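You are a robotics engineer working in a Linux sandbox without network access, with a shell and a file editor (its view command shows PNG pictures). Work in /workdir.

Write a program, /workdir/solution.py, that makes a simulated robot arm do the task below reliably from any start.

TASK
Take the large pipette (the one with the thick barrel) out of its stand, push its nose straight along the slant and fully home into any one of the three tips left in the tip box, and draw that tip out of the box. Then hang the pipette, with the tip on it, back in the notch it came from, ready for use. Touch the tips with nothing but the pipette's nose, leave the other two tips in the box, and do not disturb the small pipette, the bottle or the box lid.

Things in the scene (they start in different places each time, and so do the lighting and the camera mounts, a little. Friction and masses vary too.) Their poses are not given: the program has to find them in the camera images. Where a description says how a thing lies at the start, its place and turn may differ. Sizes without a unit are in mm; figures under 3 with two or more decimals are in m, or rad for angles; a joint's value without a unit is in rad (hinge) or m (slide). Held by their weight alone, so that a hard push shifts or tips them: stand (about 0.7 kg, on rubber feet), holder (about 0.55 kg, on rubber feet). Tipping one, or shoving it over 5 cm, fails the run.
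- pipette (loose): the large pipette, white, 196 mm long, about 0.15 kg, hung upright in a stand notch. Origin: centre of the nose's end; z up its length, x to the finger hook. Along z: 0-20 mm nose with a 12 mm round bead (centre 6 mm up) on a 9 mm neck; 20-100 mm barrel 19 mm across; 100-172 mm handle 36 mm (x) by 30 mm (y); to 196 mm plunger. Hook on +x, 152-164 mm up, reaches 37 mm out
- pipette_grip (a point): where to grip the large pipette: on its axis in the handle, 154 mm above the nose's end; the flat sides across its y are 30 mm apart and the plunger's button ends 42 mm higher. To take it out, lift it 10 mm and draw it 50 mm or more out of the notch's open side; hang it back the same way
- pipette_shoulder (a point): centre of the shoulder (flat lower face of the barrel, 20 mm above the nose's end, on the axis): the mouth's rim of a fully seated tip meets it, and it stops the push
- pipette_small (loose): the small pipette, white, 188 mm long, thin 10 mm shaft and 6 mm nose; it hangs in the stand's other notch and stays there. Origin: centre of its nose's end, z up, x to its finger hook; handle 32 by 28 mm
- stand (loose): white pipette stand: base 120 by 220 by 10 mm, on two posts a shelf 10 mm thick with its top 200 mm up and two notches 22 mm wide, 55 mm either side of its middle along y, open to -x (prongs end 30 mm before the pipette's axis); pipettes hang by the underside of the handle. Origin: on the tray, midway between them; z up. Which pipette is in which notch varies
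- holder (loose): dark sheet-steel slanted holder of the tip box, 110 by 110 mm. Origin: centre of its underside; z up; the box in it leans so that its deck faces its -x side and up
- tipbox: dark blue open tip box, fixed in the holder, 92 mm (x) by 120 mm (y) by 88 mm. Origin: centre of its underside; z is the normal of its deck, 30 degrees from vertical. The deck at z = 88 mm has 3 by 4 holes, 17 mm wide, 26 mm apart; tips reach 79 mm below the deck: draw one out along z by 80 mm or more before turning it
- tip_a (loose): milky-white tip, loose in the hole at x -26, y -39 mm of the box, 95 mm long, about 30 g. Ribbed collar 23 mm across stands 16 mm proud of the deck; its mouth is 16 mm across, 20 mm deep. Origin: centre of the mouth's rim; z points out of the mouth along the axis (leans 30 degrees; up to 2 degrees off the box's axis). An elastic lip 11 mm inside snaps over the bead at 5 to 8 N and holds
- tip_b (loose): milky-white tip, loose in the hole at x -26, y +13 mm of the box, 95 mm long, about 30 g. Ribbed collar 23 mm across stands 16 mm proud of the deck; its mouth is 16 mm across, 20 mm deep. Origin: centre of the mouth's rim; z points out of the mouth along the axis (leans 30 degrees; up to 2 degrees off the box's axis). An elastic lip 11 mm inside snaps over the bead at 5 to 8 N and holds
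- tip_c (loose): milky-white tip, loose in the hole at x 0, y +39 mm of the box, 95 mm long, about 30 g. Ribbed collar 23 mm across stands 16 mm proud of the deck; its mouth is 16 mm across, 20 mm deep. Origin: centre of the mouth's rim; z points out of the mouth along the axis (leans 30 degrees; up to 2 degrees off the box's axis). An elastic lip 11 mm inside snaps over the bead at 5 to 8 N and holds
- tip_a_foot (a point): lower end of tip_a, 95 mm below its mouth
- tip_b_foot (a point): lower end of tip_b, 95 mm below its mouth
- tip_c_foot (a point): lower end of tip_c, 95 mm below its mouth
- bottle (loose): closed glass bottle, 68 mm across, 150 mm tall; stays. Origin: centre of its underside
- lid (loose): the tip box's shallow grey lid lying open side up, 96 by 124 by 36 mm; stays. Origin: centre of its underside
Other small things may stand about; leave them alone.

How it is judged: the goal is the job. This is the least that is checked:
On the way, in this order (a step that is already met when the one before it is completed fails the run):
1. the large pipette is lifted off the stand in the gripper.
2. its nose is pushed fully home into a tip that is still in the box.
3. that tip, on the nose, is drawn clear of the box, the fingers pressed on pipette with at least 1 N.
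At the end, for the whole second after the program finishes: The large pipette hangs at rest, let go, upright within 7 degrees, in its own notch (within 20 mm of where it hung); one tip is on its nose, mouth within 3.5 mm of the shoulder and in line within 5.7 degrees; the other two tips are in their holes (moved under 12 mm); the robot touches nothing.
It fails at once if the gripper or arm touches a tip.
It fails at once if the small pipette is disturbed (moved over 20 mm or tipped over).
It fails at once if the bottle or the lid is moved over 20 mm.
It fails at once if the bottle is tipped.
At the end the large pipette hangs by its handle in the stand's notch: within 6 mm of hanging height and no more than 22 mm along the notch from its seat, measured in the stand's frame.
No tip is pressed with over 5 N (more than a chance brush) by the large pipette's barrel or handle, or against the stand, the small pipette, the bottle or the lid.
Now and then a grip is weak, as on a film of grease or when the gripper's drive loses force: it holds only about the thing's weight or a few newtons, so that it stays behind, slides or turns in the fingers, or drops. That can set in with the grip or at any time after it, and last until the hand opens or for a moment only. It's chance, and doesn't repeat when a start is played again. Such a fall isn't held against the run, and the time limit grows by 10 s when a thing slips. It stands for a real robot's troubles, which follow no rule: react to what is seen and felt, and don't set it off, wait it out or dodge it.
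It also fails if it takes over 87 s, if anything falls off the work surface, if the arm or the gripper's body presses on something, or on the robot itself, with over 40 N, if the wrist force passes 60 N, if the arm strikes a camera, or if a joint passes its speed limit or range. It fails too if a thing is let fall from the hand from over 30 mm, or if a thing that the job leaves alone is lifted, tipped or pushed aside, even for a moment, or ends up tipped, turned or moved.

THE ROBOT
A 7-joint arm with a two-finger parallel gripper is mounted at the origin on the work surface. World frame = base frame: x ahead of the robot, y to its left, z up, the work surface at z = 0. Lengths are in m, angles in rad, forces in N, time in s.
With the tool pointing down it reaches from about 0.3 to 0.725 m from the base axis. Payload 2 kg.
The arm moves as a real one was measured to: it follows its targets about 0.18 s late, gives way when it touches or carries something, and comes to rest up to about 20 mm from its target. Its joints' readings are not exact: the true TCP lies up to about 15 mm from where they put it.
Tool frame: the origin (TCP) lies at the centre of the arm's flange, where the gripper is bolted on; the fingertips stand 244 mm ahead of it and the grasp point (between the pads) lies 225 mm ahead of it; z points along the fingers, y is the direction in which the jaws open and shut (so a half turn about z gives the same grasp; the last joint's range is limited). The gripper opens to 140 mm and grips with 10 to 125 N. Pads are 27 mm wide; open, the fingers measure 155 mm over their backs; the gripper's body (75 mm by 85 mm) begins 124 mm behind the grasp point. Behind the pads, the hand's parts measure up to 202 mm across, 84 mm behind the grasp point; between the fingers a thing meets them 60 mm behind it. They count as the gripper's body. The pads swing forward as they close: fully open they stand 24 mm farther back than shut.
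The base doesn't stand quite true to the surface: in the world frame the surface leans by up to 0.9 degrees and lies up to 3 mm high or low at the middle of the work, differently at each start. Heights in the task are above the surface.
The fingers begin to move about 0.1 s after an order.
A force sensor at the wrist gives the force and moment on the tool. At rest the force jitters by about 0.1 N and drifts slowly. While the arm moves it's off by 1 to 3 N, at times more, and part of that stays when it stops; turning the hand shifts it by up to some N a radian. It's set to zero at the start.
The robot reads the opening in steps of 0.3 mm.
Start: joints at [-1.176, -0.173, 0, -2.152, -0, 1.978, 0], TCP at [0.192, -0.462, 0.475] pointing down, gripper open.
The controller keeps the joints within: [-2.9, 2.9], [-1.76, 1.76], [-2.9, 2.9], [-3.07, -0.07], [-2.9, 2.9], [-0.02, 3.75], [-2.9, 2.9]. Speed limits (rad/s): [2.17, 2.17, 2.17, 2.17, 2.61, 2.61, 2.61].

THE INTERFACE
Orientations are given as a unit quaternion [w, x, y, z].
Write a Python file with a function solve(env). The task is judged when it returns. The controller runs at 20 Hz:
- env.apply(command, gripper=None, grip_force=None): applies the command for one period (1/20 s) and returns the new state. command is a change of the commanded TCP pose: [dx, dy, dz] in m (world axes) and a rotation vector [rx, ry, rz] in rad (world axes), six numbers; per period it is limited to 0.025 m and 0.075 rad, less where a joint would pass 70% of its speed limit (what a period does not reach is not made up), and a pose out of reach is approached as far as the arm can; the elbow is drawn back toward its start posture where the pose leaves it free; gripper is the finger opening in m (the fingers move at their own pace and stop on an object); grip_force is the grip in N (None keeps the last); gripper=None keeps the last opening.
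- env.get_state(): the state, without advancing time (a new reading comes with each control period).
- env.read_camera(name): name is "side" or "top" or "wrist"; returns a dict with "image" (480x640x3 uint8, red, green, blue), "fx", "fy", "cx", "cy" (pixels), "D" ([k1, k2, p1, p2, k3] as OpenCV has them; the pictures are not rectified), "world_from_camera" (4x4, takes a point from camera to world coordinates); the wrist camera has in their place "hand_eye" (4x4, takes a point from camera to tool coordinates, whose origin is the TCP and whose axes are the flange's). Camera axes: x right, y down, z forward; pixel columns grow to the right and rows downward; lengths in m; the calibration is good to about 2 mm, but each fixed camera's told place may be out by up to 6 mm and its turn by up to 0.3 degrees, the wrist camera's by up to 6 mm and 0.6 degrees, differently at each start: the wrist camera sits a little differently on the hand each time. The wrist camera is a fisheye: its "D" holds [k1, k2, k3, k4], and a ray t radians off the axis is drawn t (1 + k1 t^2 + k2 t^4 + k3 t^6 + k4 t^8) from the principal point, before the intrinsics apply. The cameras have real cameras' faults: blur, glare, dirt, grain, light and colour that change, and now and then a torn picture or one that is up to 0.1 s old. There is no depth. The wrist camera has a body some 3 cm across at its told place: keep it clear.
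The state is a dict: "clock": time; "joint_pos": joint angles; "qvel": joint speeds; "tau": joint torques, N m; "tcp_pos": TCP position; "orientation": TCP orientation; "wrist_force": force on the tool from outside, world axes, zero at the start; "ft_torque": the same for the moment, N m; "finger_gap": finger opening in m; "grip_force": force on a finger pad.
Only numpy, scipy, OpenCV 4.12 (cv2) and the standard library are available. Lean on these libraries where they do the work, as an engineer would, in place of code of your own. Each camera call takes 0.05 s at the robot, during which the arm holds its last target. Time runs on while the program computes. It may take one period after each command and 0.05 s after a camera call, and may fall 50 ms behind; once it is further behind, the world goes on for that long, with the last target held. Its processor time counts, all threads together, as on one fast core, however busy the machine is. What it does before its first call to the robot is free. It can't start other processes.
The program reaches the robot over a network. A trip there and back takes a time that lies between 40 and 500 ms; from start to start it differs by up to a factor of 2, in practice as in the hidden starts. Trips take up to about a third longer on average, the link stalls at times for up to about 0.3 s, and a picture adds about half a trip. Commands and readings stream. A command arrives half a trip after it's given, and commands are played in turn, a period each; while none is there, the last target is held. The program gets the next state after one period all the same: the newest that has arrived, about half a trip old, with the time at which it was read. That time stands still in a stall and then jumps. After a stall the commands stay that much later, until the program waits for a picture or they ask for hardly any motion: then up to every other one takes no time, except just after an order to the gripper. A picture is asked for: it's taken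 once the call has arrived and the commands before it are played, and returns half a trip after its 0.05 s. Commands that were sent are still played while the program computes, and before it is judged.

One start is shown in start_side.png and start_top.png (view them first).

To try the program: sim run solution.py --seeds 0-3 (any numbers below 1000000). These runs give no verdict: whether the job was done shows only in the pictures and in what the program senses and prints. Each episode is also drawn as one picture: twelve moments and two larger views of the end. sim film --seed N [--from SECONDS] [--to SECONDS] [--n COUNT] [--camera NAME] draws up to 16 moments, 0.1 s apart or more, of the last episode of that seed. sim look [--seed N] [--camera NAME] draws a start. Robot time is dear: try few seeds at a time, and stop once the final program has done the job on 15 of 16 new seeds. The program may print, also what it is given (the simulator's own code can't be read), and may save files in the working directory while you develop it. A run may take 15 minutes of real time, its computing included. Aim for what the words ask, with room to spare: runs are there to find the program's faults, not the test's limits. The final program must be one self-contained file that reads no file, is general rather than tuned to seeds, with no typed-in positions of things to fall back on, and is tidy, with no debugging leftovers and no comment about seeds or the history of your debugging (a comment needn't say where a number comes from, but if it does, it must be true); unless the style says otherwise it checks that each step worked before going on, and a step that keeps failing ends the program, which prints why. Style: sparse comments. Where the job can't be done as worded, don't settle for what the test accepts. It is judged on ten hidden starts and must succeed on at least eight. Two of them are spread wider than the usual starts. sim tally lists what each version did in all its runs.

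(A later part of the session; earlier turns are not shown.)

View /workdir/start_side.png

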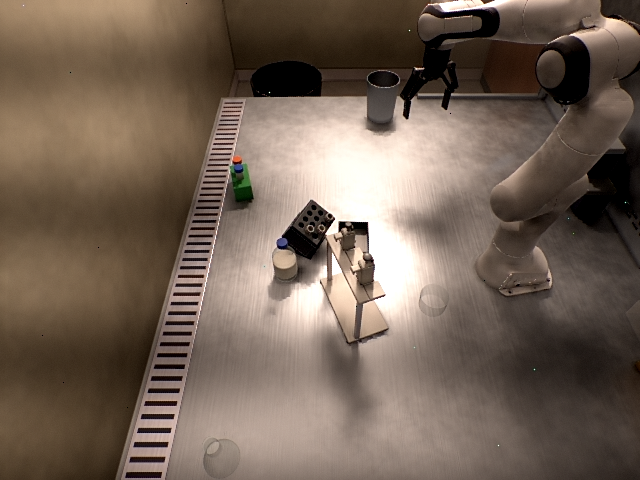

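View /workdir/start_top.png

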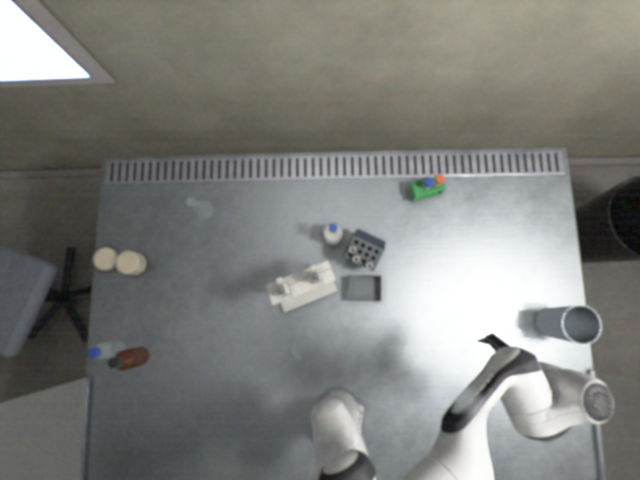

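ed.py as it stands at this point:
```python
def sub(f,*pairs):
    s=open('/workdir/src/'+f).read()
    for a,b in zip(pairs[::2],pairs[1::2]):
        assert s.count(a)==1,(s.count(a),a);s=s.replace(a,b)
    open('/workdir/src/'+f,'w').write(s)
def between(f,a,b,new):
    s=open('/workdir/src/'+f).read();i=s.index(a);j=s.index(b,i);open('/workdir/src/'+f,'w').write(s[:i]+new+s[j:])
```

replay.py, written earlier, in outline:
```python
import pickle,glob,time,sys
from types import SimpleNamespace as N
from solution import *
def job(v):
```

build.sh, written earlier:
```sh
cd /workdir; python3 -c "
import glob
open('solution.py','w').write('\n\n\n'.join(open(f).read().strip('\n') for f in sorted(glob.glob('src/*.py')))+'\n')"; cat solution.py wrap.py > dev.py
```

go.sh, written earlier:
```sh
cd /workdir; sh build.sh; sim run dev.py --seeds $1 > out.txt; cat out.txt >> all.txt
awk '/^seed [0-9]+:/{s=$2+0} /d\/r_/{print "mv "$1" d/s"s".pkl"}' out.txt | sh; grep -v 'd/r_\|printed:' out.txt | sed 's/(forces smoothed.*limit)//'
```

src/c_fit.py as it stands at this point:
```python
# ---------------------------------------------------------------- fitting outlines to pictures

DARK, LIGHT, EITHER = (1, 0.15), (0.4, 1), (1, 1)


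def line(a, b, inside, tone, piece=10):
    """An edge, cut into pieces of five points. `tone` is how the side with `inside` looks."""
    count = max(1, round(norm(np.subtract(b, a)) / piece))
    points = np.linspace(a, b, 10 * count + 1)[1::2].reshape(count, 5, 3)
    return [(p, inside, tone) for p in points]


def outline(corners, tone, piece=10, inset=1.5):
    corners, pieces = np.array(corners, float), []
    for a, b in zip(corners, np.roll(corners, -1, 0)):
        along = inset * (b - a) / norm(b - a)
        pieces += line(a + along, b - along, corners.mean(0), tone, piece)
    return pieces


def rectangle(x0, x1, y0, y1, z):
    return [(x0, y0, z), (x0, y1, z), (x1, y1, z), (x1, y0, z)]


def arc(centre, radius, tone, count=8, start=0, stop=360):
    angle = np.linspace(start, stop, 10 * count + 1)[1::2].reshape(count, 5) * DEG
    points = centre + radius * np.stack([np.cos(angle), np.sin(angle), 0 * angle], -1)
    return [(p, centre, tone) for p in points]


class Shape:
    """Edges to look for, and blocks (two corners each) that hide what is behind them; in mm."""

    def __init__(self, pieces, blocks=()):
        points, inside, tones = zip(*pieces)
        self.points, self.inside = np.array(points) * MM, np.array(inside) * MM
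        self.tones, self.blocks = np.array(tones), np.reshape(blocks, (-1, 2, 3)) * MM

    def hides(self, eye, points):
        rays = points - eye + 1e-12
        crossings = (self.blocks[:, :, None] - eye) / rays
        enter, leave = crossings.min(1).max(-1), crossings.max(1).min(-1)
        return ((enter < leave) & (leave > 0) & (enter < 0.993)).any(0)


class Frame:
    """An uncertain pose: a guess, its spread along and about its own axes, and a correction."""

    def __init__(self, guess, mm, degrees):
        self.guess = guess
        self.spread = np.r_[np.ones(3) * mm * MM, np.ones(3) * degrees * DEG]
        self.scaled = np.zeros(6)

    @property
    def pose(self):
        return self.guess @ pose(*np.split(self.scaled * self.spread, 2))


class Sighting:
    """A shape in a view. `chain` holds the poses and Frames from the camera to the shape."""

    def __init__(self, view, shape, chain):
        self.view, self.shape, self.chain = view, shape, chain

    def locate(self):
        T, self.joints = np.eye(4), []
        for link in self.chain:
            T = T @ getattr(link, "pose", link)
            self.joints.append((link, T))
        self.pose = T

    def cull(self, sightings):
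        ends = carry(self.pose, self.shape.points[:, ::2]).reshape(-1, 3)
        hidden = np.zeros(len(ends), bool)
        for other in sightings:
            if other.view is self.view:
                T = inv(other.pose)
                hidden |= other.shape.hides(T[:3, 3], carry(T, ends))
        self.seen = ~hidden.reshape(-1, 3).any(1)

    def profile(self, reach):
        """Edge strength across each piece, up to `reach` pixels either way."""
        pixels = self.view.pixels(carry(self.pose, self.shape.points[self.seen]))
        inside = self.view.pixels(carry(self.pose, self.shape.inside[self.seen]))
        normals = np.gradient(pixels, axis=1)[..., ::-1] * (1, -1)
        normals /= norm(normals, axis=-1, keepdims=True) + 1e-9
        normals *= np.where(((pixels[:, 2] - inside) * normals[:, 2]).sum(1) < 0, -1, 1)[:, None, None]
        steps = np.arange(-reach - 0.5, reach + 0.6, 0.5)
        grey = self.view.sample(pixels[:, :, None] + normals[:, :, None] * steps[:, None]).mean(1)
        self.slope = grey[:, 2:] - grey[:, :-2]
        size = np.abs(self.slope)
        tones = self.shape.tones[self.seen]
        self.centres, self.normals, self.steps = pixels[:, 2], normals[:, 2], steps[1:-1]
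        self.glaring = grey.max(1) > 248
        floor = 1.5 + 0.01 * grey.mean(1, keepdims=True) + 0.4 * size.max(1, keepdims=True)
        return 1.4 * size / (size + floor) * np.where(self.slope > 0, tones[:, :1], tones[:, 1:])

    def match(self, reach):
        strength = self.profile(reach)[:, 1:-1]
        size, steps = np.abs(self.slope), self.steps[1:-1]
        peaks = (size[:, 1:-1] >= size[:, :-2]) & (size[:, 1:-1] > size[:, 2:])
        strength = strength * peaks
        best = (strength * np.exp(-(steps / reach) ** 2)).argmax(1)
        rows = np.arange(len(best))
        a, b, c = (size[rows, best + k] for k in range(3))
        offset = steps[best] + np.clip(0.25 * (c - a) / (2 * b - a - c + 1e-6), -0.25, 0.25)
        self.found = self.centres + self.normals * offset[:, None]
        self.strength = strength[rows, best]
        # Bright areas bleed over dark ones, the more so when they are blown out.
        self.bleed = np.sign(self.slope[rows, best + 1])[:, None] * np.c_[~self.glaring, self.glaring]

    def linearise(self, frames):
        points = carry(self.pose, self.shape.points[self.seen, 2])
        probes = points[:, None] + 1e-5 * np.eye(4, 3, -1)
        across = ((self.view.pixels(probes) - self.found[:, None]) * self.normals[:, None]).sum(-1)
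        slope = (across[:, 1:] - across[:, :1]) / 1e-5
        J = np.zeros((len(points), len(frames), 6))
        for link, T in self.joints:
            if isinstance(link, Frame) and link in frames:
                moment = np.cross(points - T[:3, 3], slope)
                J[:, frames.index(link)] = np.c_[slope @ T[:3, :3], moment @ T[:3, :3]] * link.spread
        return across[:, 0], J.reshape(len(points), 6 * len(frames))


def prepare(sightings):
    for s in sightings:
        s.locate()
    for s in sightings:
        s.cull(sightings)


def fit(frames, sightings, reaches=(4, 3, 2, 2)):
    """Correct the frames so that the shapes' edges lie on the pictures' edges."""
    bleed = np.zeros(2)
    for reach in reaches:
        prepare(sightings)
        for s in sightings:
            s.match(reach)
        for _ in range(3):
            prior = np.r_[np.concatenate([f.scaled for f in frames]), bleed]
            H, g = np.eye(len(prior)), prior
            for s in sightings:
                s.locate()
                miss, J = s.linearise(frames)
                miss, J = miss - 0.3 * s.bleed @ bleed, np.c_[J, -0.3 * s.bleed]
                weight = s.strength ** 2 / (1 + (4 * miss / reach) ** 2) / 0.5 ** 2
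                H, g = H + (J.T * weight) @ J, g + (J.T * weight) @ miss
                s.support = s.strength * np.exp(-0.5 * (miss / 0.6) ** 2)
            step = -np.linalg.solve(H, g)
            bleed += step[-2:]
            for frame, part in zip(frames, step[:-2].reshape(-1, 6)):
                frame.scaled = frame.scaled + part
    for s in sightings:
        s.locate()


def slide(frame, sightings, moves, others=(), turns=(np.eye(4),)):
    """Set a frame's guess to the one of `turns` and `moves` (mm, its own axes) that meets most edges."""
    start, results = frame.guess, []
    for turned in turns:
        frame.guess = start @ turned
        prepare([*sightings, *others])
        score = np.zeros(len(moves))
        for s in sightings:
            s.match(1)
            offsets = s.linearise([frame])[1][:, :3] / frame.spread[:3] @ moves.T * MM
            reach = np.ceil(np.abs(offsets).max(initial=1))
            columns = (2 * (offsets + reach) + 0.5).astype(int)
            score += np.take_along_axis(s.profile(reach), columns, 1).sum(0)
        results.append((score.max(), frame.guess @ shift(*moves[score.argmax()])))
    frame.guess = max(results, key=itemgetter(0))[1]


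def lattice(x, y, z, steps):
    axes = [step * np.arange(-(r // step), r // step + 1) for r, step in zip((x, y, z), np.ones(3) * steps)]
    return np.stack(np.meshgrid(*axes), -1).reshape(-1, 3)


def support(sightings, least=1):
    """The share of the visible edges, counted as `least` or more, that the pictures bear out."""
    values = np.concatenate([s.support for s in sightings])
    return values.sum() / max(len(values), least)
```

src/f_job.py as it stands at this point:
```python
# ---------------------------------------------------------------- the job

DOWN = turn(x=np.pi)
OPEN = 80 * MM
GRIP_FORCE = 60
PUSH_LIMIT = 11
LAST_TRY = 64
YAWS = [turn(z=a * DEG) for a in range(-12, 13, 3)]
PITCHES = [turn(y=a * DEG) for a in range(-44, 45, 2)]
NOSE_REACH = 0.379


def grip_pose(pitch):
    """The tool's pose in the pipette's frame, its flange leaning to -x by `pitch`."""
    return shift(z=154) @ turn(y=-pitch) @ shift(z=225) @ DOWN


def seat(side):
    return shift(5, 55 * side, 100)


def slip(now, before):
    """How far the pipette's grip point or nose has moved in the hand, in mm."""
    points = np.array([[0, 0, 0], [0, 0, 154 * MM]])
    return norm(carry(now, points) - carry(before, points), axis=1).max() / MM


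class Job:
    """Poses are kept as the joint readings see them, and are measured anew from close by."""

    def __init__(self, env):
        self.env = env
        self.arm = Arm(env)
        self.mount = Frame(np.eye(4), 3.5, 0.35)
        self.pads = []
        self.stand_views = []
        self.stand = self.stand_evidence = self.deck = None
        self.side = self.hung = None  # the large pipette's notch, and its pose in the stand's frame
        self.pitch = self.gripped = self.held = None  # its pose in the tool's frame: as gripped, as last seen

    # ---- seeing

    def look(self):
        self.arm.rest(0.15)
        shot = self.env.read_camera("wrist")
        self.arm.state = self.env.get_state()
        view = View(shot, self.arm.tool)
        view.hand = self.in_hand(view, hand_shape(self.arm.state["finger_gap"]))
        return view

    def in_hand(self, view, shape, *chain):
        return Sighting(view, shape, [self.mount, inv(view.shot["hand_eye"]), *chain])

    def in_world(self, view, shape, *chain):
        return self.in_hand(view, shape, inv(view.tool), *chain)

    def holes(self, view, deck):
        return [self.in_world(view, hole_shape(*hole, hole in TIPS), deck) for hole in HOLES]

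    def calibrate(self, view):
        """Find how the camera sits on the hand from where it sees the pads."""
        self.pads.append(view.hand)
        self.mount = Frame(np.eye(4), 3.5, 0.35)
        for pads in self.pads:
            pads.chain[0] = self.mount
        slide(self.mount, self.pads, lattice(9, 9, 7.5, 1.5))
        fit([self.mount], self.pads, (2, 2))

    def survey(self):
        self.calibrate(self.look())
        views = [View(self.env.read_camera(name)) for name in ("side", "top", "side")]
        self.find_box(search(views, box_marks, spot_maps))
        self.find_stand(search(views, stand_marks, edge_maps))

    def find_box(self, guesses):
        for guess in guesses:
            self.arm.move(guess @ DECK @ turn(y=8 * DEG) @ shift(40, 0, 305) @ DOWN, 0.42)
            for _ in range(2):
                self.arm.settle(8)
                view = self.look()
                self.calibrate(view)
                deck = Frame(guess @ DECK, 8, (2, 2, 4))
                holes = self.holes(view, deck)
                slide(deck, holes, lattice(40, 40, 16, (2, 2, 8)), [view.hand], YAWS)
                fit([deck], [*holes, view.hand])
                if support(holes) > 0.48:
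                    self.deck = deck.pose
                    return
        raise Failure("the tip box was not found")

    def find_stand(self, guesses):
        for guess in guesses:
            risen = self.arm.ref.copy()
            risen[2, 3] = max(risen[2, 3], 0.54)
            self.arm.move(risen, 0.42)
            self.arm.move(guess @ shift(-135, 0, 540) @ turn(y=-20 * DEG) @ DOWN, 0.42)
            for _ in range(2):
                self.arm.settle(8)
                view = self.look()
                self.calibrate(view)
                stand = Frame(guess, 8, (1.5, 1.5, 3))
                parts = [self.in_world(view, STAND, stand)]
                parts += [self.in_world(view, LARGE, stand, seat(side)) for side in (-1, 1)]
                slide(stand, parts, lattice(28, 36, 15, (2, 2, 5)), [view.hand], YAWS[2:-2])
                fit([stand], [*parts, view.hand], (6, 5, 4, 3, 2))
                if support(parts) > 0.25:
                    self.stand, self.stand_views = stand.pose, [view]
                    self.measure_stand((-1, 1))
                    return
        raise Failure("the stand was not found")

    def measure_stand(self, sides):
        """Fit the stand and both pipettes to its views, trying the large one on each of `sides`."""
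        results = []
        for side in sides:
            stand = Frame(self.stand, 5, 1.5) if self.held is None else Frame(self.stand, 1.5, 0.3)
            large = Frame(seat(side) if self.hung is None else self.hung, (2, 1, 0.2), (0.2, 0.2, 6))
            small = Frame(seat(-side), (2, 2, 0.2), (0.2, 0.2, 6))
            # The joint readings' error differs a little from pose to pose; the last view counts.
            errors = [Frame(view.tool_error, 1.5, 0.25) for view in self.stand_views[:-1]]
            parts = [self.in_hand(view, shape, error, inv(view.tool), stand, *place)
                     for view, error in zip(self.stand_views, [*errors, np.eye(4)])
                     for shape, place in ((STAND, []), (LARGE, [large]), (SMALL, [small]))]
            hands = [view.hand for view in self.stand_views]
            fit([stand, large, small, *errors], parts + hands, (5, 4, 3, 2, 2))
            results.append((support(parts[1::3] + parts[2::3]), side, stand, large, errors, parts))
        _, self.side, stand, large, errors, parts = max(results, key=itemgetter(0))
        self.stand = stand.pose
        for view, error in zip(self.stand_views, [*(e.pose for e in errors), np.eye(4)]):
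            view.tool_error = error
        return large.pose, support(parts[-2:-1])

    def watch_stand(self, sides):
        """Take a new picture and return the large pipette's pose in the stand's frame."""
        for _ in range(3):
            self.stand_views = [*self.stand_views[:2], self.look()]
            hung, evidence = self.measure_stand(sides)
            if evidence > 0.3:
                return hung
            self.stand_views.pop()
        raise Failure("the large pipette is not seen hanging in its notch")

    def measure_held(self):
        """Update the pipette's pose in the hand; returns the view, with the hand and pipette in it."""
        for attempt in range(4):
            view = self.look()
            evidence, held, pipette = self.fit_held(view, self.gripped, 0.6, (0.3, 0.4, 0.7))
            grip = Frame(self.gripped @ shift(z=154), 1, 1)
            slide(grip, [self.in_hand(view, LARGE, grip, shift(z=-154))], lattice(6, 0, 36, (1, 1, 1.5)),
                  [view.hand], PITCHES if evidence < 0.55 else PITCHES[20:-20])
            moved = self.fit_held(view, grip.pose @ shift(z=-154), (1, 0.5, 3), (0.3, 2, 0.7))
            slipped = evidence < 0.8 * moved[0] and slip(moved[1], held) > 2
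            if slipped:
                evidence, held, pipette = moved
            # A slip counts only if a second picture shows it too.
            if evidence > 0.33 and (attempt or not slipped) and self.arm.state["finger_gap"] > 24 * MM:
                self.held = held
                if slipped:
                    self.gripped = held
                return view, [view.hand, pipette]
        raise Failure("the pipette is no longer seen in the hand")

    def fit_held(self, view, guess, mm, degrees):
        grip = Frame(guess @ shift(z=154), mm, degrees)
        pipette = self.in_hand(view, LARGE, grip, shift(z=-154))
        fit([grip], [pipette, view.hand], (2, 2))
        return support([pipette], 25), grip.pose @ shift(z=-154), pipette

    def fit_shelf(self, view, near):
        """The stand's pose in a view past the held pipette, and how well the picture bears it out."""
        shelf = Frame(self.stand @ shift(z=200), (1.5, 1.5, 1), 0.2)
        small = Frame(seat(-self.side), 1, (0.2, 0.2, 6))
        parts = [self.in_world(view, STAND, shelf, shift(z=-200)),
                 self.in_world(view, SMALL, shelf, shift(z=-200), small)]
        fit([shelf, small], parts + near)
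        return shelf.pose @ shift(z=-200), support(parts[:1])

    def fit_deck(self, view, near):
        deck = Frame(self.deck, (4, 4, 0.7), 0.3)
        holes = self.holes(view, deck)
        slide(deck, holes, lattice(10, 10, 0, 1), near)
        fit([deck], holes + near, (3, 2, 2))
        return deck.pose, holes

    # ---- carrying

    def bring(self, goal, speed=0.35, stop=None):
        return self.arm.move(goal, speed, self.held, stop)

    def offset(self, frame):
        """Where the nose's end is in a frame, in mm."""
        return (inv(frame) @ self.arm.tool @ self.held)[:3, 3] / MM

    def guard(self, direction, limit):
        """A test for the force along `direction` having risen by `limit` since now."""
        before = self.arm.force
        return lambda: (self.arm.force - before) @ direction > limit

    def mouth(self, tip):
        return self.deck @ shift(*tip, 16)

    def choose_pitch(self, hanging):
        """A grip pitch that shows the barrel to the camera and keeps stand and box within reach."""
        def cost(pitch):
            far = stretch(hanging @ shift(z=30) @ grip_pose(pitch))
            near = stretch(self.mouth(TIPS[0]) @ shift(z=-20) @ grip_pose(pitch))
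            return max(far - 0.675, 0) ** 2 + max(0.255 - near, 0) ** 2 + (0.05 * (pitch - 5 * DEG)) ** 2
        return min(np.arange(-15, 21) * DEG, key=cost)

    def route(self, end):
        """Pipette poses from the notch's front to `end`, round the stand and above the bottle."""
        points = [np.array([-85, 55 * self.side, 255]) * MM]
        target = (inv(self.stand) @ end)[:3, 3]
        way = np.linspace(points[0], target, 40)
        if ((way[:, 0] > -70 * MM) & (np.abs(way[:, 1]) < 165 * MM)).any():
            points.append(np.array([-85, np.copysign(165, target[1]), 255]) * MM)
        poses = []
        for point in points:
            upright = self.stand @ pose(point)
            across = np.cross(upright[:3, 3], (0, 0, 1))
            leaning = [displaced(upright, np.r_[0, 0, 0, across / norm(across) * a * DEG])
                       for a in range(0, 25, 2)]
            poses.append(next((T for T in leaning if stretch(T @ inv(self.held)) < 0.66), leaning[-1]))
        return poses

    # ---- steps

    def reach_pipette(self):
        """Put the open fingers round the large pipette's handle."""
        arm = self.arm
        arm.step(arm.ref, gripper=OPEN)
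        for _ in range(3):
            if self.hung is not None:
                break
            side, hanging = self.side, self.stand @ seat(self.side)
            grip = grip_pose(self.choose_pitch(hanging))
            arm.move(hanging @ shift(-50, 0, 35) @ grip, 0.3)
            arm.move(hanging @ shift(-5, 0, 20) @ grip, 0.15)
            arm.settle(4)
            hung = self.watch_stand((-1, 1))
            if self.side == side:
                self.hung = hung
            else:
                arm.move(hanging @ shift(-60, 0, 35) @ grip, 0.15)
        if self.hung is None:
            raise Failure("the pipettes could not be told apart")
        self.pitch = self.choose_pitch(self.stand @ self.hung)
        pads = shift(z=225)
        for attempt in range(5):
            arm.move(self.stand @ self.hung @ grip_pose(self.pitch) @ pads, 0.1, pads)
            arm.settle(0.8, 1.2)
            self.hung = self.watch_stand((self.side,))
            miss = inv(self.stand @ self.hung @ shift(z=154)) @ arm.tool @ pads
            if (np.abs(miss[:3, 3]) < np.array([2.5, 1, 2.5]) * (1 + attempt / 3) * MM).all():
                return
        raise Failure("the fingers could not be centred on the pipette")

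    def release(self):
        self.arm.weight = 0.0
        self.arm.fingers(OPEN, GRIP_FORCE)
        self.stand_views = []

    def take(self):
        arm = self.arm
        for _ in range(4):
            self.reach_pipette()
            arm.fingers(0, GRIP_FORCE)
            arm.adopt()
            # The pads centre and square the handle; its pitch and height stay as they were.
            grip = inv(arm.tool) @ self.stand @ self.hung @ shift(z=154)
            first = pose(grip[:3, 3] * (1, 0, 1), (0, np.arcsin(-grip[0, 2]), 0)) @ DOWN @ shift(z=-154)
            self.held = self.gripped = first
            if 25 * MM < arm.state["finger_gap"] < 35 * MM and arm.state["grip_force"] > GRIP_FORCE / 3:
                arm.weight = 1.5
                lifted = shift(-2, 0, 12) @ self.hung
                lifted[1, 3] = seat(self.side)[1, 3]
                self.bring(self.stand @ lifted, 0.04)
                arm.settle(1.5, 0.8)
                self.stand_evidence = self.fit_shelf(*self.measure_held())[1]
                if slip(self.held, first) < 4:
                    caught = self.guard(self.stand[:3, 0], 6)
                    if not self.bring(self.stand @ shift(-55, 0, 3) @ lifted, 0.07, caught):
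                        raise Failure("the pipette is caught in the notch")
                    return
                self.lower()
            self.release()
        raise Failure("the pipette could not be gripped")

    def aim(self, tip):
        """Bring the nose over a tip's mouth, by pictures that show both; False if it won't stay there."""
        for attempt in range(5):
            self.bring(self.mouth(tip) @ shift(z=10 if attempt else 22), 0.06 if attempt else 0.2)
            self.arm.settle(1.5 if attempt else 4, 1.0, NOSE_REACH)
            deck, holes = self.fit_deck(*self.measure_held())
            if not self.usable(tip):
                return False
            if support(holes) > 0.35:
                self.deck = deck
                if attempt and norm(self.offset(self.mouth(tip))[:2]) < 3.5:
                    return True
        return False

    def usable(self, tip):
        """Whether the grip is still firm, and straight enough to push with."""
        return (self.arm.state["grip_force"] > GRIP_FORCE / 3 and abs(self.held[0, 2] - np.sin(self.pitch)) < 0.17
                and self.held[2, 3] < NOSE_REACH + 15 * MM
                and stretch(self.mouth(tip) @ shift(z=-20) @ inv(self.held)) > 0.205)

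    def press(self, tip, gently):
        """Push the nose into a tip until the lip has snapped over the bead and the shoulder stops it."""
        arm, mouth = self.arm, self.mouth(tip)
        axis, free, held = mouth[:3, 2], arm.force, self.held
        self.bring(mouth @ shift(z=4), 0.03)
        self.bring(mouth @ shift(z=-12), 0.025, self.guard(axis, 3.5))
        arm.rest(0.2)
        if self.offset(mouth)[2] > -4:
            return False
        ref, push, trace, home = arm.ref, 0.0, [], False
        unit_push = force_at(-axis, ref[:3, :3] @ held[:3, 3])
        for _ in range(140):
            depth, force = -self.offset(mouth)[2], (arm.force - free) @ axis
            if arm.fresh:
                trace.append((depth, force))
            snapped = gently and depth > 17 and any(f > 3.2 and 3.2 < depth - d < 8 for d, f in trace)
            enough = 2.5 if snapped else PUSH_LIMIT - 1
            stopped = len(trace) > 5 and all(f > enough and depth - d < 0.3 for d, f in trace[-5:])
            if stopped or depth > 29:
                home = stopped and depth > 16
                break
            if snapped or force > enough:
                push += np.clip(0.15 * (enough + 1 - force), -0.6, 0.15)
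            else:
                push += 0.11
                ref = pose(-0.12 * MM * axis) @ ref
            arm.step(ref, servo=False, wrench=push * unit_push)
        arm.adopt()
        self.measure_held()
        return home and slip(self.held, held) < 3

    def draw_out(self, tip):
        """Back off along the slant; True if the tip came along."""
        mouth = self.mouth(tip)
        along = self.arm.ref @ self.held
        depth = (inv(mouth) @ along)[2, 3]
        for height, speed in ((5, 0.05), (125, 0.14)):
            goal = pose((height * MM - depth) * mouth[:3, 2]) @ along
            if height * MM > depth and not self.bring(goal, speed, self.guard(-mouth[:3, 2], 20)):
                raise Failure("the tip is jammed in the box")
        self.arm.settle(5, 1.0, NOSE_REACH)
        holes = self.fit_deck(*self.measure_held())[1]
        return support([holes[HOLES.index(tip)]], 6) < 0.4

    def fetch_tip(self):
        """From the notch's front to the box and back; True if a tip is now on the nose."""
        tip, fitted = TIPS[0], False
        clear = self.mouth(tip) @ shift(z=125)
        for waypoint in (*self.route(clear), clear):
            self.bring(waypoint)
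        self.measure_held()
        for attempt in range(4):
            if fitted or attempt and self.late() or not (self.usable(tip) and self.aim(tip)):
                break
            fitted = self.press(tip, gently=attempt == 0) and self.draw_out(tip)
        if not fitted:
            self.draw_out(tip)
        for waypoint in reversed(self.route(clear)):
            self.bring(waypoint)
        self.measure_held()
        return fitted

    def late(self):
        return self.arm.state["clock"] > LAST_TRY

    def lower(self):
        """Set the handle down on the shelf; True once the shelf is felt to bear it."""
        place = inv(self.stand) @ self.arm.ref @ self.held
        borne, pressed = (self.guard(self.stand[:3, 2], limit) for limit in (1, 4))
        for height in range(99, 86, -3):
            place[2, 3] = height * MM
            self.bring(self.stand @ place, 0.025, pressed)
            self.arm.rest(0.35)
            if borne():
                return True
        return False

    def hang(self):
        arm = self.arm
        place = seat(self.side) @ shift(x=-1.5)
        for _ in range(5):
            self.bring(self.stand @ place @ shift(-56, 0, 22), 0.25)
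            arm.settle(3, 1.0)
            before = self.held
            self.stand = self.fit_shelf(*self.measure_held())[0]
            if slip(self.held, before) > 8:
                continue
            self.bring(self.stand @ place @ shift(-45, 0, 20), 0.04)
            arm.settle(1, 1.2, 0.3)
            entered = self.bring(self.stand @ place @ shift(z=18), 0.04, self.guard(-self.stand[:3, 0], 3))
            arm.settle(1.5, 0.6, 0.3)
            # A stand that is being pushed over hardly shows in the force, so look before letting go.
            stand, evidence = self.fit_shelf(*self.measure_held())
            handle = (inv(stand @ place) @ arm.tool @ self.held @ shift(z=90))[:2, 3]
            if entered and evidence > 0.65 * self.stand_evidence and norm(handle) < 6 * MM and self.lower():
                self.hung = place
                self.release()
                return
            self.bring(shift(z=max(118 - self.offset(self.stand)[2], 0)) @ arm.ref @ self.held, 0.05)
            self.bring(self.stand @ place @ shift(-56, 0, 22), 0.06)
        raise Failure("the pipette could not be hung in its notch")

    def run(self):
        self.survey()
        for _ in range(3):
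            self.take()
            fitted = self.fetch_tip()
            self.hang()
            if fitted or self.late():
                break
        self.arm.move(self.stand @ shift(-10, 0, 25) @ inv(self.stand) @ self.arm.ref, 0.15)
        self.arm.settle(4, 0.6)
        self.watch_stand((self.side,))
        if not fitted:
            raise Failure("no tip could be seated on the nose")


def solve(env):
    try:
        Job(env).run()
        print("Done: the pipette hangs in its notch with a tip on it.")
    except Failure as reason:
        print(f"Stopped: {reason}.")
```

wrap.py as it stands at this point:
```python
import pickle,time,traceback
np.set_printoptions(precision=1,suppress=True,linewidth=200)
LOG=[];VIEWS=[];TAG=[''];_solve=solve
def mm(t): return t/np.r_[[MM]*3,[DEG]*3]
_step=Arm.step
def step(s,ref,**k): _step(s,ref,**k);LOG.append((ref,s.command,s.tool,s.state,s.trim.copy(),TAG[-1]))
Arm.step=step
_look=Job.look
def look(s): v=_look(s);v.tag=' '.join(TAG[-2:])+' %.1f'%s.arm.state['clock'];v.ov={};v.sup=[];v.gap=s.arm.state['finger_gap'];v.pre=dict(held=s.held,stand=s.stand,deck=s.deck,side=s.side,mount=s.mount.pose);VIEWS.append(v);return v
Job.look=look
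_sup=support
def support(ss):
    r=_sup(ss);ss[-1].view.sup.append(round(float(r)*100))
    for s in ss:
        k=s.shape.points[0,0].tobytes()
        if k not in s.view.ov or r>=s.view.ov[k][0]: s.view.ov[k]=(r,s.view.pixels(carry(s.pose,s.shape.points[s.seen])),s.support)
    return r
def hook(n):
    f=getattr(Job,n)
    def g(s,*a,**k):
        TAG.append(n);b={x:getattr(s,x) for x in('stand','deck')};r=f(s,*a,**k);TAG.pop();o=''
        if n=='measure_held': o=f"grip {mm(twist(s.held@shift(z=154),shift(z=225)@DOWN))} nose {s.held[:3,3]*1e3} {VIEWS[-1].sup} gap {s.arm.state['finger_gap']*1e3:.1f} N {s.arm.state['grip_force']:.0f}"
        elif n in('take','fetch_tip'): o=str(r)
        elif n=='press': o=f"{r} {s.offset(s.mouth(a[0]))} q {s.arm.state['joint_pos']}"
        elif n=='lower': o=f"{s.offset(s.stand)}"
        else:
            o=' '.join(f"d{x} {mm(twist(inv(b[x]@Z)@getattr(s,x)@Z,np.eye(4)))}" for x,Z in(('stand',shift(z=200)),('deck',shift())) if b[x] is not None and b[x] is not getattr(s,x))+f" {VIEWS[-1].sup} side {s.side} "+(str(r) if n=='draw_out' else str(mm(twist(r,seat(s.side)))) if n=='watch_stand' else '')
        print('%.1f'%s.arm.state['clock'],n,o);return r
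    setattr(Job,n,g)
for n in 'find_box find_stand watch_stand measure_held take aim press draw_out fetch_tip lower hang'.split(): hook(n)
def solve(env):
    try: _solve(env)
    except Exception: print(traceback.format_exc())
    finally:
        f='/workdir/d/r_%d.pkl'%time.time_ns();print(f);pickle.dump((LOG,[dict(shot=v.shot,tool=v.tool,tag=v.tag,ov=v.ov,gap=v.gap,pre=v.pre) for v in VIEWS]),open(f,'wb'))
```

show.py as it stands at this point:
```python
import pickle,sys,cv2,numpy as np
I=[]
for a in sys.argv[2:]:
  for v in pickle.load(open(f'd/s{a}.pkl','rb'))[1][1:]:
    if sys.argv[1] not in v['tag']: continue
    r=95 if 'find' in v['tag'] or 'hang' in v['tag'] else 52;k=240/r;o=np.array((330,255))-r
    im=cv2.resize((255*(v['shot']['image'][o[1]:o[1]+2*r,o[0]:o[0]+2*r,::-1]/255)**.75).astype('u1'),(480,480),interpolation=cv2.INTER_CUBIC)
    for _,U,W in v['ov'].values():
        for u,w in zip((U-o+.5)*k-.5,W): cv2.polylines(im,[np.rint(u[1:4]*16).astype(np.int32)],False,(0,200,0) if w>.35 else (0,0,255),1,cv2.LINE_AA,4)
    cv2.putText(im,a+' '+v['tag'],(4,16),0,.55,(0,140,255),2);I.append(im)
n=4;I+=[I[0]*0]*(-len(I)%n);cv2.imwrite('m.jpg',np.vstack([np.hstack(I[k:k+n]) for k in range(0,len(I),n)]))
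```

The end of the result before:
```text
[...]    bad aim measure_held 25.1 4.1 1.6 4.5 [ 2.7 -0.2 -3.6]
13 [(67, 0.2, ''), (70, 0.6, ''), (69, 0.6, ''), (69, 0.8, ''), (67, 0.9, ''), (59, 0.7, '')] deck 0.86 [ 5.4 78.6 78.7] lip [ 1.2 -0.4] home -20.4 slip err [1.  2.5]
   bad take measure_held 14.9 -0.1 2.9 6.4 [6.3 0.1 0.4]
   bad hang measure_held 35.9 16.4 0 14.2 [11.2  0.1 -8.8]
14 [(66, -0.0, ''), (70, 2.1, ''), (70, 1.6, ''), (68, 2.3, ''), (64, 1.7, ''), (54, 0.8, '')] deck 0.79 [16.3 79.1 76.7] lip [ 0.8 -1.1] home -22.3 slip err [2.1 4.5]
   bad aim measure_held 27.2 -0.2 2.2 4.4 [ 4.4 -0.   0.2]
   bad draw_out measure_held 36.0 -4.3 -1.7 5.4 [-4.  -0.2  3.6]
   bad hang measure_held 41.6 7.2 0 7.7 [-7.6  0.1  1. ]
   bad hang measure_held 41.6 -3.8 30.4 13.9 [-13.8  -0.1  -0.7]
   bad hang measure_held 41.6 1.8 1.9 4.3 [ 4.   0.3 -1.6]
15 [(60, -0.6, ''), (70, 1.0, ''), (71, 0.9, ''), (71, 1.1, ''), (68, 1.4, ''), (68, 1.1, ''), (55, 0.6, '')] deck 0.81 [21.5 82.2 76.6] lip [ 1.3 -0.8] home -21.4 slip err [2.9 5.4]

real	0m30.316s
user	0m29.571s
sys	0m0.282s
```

```bash
cd /workdir; export OPENBLAS_NUM_THREADS=1; python3 - <<'E'
from ed import *
sub('c_fit.py','''    frame.guess = max(results, key=itemgetter(0))[1]
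''','''    ranked = [guess for _, guess in sorted(results, key=itemgetter(0), reverse=True)]
    frame.guess = ranked[0]
    return ranked
''','''that meets most edges."""''','''that meets most edges.

    Returns the best guess for each turn, best first.
    """''')
between('f_job.py','            slide(grip, [self','            slipped =','''            guesses = slide(grip, [self.in_hand(view, LARGE, grip, shift(z=-154))], lattice(4, 0, 36, (0.7, 1, 1.5)),
                            [view.hand], PITCHES if evidence < 0.5 else PITCHES[19:-19])
            moved = max((self.fit_held(view, guess @ shift(z=-154), (1, 0.5, 3), (0.3, 1.5, 0.7))
                         for guess in guesses[:4]), key=itemgetter(0))
''')
sub('f_job.py','evidence < 0.8 * moved[0]','evidence < 0.84 * moved[0]','''        return self.deck @ shift(*tip, 16)''','''        return self.deck @ shift(*tip, 16) @ AIM_BIAS''','NOSE_REACH = 0.379\n','NOSE_REACH = 0.379\nAIM_BIAS = shift(1.2, -0.4, -1)  # mean measured offset of a tip as felt from the tip as seen\n')
E
sh build.sh; python3 replay.py 0 1 8 10 11 12 13 14 15 | cut -c1-250
sed -i "s/for n in 'find_box/for n in 'fit_shelf find_box/; s/elif n in('take','fetch_tip')/elif n=='fit_shelf': o=f'{mm(twist(inv(s.stand@shift(z=200))@r[0]@shift(z=200),np.eye(4)))} {r[1]:.2f}'\n        elif n in('take','fetch_tip')/" wrap.py; sh go.sh 9,12,16,17
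```

```text
   bad take measure_held 15.6 -2.3 -32.1 4.2 [ 0.2 -0.5 -4.1]
   bad aim measure_held 22.4 0.4 2.6 6.3 [ 6.2 -0.4 -1.1]
   bad press measure_held 28.2 3.6 2.9 9.7 [ 8.6 -0.2 -4.4]
   bad draw_out measure_held 32.0 -16.8 0 4.9 [ 4.6 -0.3 -1.6]
0 [(51, 0.3, ''), (56, 1.1, ''), (55, 0.6, ''), (55, 0.8, ''), (59, 0.9, ''), (47, 0.5, '')] deck 0.77 [14.7 48.2 17.9] lip [ 1.6 -0.3] home -19.6 slip err [2.3 5.3]
   bad aim measure_held 21.9 -4.7 0 4.2 [0.7 0.1 4.1]
   bad aim measure_held 21.9 -0.1 27.3 5.8 [ 1.4 -0.1 -5.3]
   bad aim measure_held 21.9 4.3 -0.9 4.6 [ 1.2 -0.1 -4.2]
1 [(66, 0.7, ''), (73, 1.4, ''), (74, 1.3, ''), (69, 0.9, ''), (71, 1.3, ''), (62, 0.2, '')] deck 0.79 [28.9 65.4 72.2] lip [ 1.3 -1. ] home -21.5 slip err [1.6 4.4]
8 [(71, 0.4, ''), (60, 0.3, ''), (59, -0.2, ''), (61, 0.6, ''), (65, 0.6, ''), (69, 1.0, '')] deck 0.83 [10.6 75.9 63.5] lip [ 1.1 -0.6] home -20.6 slip err [2.4 3.3]
10 [(71, -0.0, ''), (79, -0.0, ''), (77, 0.1, ''), (76, -0.3, ''), (83, -0.1, ''), (71, 0.2, '')] deck 0.89 [13.3 75.7 80.8] lip [ 1.3 -0.6] home -21.2 slip err [1.1 2.1]
11 [(71, 0.1, ''), (75, 1.1, ''), (75, 1.0, ''), (79, 1.6, ''), (78, 1.4, ''), (77, 1.0, ''), (59, 0.8, '')] deck 0.82 [ 5.6 65.1 54.3] lip [2.1 1.4] home -21.6 slip err [1.5 3.1]
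   bad aim measure_held 22.4 4.8 1.7 4.6 [ 0.3  0.2 -4.3]
   bad press measure_held 33.1 4.3 1.5 4.7 [ 2.7  0.2 -3.8]
   bad draw_out measure_held 46.0 6.6 0 7.2 [ 3.   0.3 -6.5]
   bad draw_out measure_held 46.0 -4.9 19.1 6.3 [ 0.7 -0.3 -6. ]
   bad draw_out measure_held 46.0 4.8 0.5 4.4 [ 0.6  0.2 -4.3]
12 [(63, -0.4, ''), (56, -0.6, ''), (55, -0.5, ''), (58, -0.8, ''), (55, 0.0, ''), (53, -0.2, ''), (56, -0.1, ''), (57, -0.1, ''), (50, 0.1, ''), (59, -0.6, '')] deck 0.65 [ 6.9 77.6  0. ] lip [ 0.2 -0.8] home -24.7 slip err [2.5 4.6]
   bad aim measure_held 25.1 4.1 1.6 4.5 [ 2.7 -0.2 -3.6]
13 [(67, 0.2, ''), (70, 0.6, ''), (69, 0.6, ''), (69, 0.8, ''), (67, 0.9, ''), (59, 0.7, '')] deck 0.86 [ 5.4 78.6 78.7] lip [ 1.2 -0.4] home -20.4 slip err [0.9 2.3]
   bad take measure_held 14.9 -0.1 2.9 6.4 [6.3 0.1 0.4]
14 [(66, -0.0, ''), (70, 2.1, ''), (70, 1.6, ''), (68, 2.3, ''), (64, 1.7, ''), (54, 0.8, '')] deck 0.79 [16.3 79.1 76.7] lip [ 0.8 -1.1] home -22.3 slip err [2.  3.5]
   bad hang measure_held 41.6 1.8 1.9 4.3 [ 4.   0.3 -1.6]
15 [(60, -0.6, ''), (70, 1.0, ''), (71, 0.9, ''), (71, 1.1, ''), (68, 1.4, ''), (68, 1.1, ''), (55, 0.6, '')] deck 0.81 [21.5 82.2 76.6] lip [ 1.3 -0.8] home -21.4 slip err [1.9 3.3]
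seed 9: ran (12.47 s, 1.62 s of it while the program computed)
  peaks : {'wrist_N': 2.6, 'joint_speed': 0.52}
    Stopped: the tip box was not found.
seed 12: ran (17.22 s, 1.16 s of it while the program computed)
  peaks : {'wrist_N': 3.23, 'joint_speed': 0.35}
    4.3 find_box  [72] side None 
    8.9 find_stand  [58, 61, 46, 58] side -1 
    11.7 watch_stand dstand [-1.6 -2.  -3.1 -0.5  0.1  0. ] [62, 41, 69] side -1 [ 0.2 -0.1  0.  -0.1 -0.1 -7.3]
    13.6 watch_stand dstand [-0.4  0.4 -0.8  0.   0.   0. ] [64, 74] side -1 [ 0.2 -0.3 -0.  -0.2 -0.1 -7.3]
    Traceback (most recent call last):
      File "/workdir/dev.py", line 1015, in solve
        try: _solve(env)
             ~~~~~~^^^^^
      File "/workdir/dev.py", line 979, in solve
        Job(env).run()
        ~~~~~~~~~~~~^^
      File "/workdir/dev.py", line 965, in run
        self.take()
        ~~~~~~~~~^^
      File "/workdir/dev.py", line 1003, in g
        TAG.append(n);b={x:getattr(s,x) for x in('stand','deck')};r=f(s,*a,**k);TAG.pop();o=''
                                                                    ~^^^^^^^^^^
      File "/workdir/dev.py", line 830, in take
        self.stand_evidence = self.fit_shelf(*self.measure_held())[1]
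                                              ~~~~~~~~~~~~~~~~~^^
      File "/workdir/dev.py", line 1003, in g
        TAG.append(n);b={x:getattr(s,x) for x in('stand','deck')};r=f(s,*a,**k);TAG.pop();o=''
                                                                    ~^^^^^^^^^^
      File "/workdir/dev.py", line 697, in measure_held
        evidence, held, pipette = self.fit_held(view, self.gripped, 0.6, (0.3, 0.4, 0.7))
                                  ~~~~~~~~~~~~~^^^^^^^^^^^^^^^^^^^^^^^^^^^^^^^^^^^^^^^^^^
      File "/workdir/dev.py", line 718, in fit_held
        return support([pipette], 25), grip.pose @ shift(z=-154), pipette
               ~~~~~~~^^^^^^^^^^^^^^^
    TypeError: support() takes 1 positional argument but 2 were given
    
seed 16: ran (17.08 s, 1.12 s of it while the program computed)
  peaks : {'wrist_N': 3.26, 'joint_speed': 0.4}
    4.3 find_box  [87] side None 
    8.7 find_stand  [57, 59, 48, 60] side -1 
    11.8 watch_stand dstand [-2.7 -1.5 -1.4 -0.2 -0.1  0.2] [62, 41, 69] side -1 [ 0.7  0.4 -0.   0.  -0.   5.1]
    13.7 watch_stand dstand [-0.6  0.5 -0.   0.   0.  -0. ] [63, 71] side -1 [ 0.9  0.5 -0.   0.1 -0.1  5.1]
    Traceback (most recent call last):
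      File "/workdir/dev.py", line 1015, in solve
        try: _solve(env)
             ~~~~~~^^^^^
      File "/workdir/dev.py", line 979, in solve
        Job(env).run()
        ~~~~~~~~~~~~^^
      File "/workdir/dev.py", line 965, in run
        self.take()
        ~~~~~~~~~^^
      File "/workdir/dev.py", line 1003, in g
        TAG.append(n);b={x:getattr(s,x) for x in('stand','deck')};r=f(s,*a,**k);TAG.pop();o=''
                                                                    ~^^^^^^^^^^
      File "/workdir/dev.py", line 830, in take
        self.stand_evidence = self.fit_shelf(*self.measure_held())[1]
                                              ~~~~~~~~~~~~~~~~~^^
      File "/workdir/dev.py", line 1003, in g
        TAG.append(n);b={x:getattr(s,x) for x in('stand','deck')};r=f(s,*a,**k);TAG.pop();o=''
                                                                    ~^^^^^^^^^^
      File "/workdir/dev.py", line 697, in measure_held
        evidence, held, pipette = self.fit_held(view, self.gripped, 0.6, (0.3, 0.4, 0.7))
                                  ~~~~~~~~~~~~~^^^^^^^^^^^^^^^^^^^^^^^^^^^^^^^^^^^^^^^^^^
      File "/workdir/dev.py", line 718, in fit_held
        return support([pipette], 25), grip.pose @ shift(z=-154), pipette
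               ~~~~~~~^^^^^^^^^^^^^^^
    TypeError: support() takes 1 positional argument but 2 were given
    
seed 17: ran (17.93 s, 1.22 s of it while the program computed)
  peaks : {'wrist_N': 3.48, 'joint_speed': 0.4}
    3.9 find_box  [90] side None 
    8.2 find_stand  [52, 45, 56, 52] side 1 
    11.0 watch_stand dstand [ 2.2 -1.5 -0.7 -0.3  0.3 -0.1] [39, 60, 73] side 1 [2.  0.  0.  0.  0.1 3. ]
    13.2 watch_stand dstand [-0.5  0.4 -0.  -0.   0.   0. ] [61, 69] side 1 [ 1.7 -0.1  0.   0.   0.   2.3]
    14.2 watch_stand dstand [-0.1  0.3 -0.   0.   0.1 -0.1] [61, 70] side 1 [1.5 0.1 0.1 0.1 0.  2.7]
    Traceback (most recent call last):
      File "/workdir/dev.py", line 1015, in solve
        try: _solve(env)
             ~~~~~~^^^^^
      File "/workdir/dev.py", line 979, in solve
        Job(env).run()
        ~~~~~~~~~~~~^^
      File "/workdir/dev.py", line 965, in run
        self.take()
        ~~~~~~~~~^^
      File "/workdir/dev.py", line 1003, in g
        TAG.append(n);b={x:getattr(s,x) for x in('stand','deck')};r=f(s,*a,**k);TAG.pop();o=''
                                                                    ~^^^^^^^^^^
      File "/workdir/dev.py", line 830, in take
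        self.stand_evidence = self.fit_shelf(*self.measure_held())[1]
                                              ~~~~~~~~~~~~~~~~~^^
      File "/workdir/dev.py", line 1003, in g
        TAG.append(n);b={x:getattr(s,x) for x in('stand','deck')};r=f(s,*a,**k);TAG.pop();o=''
                                                                    ~^^^^^^^^^^
      File "/workdir/dev.py", line 697, in measure_held
        evidence, held, pipette = self.fit_held(view, self.gripped, 0.6, (0.3, 0.4, 0.7))
                                  ~~~~~~~~~~~~~^^^^^^^^^^^^^^^^^^^^^^^^^^^^^^^^^^^^^^^^^^
      File "/workdir/dev.py", line 718, in fit_held
        return support([pipette], 25), grip.pose @ shift(z=-154), pipette
               ~~~~~~~^^^^^^^^^^^^^^^
    TypeError: support() takes 1 positional argument but 2 were given
    
seed 9 drawn, picture: /workdir/pics/film_42_9.png
seed 12 drawn, picture: /workdir/pics/film_42_12.png
seed 16 drawn, picture: /workdir/pics/film_42_16.png
seed 17 drawn, picture: /workdir/pics/film_42_17.png
4 run
```

```bash
cd /workdir; export OPENBLAS_NUM_THREADS=1; sed -i 's/def support(ss):/def support(ss,least=1):/; s/r=_sup(ss)/r=_sup(ss,least)/' wrap.py; python3 show.py '' 9; cat > t8.py <<'E'
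from replay import *
for a in (9,12,16,17,8,10,11,13,14,15):
  L,V=pickle.load(open(f'd/s{a}.pkl','rb'))
  v=V[1];j=job(v);w=j.look();ref=[l for l in L if l[3]['clock']<float(v['tag'].split()[-1])-.2][-1][0];G=ref@inv(turn(y=8*DEG)@shift(40,0,305)@DOWN)
  d=Frame(G,8,(2,2,4));h=j.holes(w,d);slide(d,h,lattice(60,60,48,(2,2,8)),[w.hand],YAWS);fit([d],[*h,w.hand]);print(a,support(h),support([w.hand]),[x['pre']['mount'][:3,3]*1e3 for x in V[1:3]],G[:3,3]*1e3,twist(inv(G)@d.pose,np.eye(4))*1e3,d.pose[:3,3]*1e3,np.arccos(d.pose[2,2])/DEG,twist(v['tool'],ref)*1e3)
E
python3 t8.py
```

View /workdir/m.jpg

```text
9 0.12772597308816072 0.8421352436074275 [array([ 3. , -0.2, -1.7]), array([ 2.9,  0. , -1.7])] [660. -85. 112.] [ 36.3   0.2 -12.7 -10.8  -0.7  17.4] [ 689.1 -109.2  119.1] 30.053346699295606 [-0.  -0.9 -0.5 -6.8  1.7 -4.6]
12 0.7213376986771823 0.8003848865770217 [array([-0.3, -1.7, -4.5]), array([-0.1, -1.6, -4.8])] [ 501. -130.  112.] [ 5.  -3.4  5.8 -6.  20.2 13.5] [ 500.7 -133.7  119.5] 28.84944703643819 [-1.  -1.3  1.7  1.6 -2.1  0.2]
16 0.8732769180165044 0.7491270424397191 [array([-0.6,  3. , -2.9]), array([-0.9,  3.2, -2.9])] [ 663. -115.  112.] [  0.3   6.    7.  -48.3 -14.3 -71.6] [ 661.1 -108.5  118.2] 30.83453149003066 [ 0.  -0.9 -0.1 -2.4  0.  -4. ]
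17 0.9008796576951693 0.7324486249348726 [array([-0.5, -3. , -4.9]), array([-0.8, -2.8, -4.9])] [ 555. -187.  112.] [  4.9  -1.4   0.7  -3.4   6.1 -36.2] [ 558.2 -189.7  115. ] 29.64826261794716 [-0.6 -1.2  1.   2.  -0.9 -1.3]
8 0.8664932721514008 0.8002732456143229 [array([-1.8,  1.1, -1.4]), array([-1.4,  1. , -1.5])] [579. -82. 112.] [  5.8  -0.4   1.  -28.7  -4.5 -31.1] [582.5 -85.  115.8] 30.271827108131465 [-0.5 -1.   1.3  0.2 -2.9  0.1]
10 0.10166467514618581 0.7548362775999348 [array([-3.3,  2. ,  3.8]), array([-3.4,  2.1,  4. ])] [ 549. -139.  112.] [ 41.2   0.6 -11.    4.5   2.8  16.1] [ 579.  -167.2  123. ] 29.83811845544841 [-0.3 -0.6  1.5  3.2 -3.3 -0.2]
11 0.9035657125071038 0.7248931881021167 [array([2.6, 3.4, 2.4]), array([2.6, 3.6, 2.9])] [ 543. -250.  112.] [ -1.3  -3.2   3.  -41.6 -12.4 -67.2] [ 539.7 -252.5  113.9] 30.714937389983568 [-0.6 -0.9  0.4  1.4 -0.5 -1.6]
13 0.9298945964788388 0.7763538927501368 [array([ 3.4,  0.1, -3. ]), array([ 3.6, -0.2, -3.1])] [621. -88. 112.] [ 3.2 -5.2  1.3 -3.9 -5.5 -5.4] [620.8 -93.7 114.7] 30.317441538052652 [ 0.  -1.1  0.5 -1.2 -1.6 -1.9]
14 0.8396447404598053 0.938005528769143 [array([ 1.5,  1.7, -0.5]), array([ 1.7,  1.8, -0.6])] [ 546. -112.  112.] [ 6.5 -6.9  3.3  1.9  9.8  9.4] [ 544.6 -119.9  118.1] 29.435921930276873 [-0.3 -0.8  1.8  3.5 -3.6  0.2]
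15 0.8018977453663374 0.6812800968404805 [array([-4.8, -0.2, -5.3]), array([-4.9, -0.4, -4.1])] [ 621. -133.  112.] [ 2.2 -8.5 -3.  -1.9  0.6 12.1] [ 619.4 -142.1  110.5] 29.967803854673235 [-0.1 -1.   0.3 -1.7 -0.5 -3. ]
```

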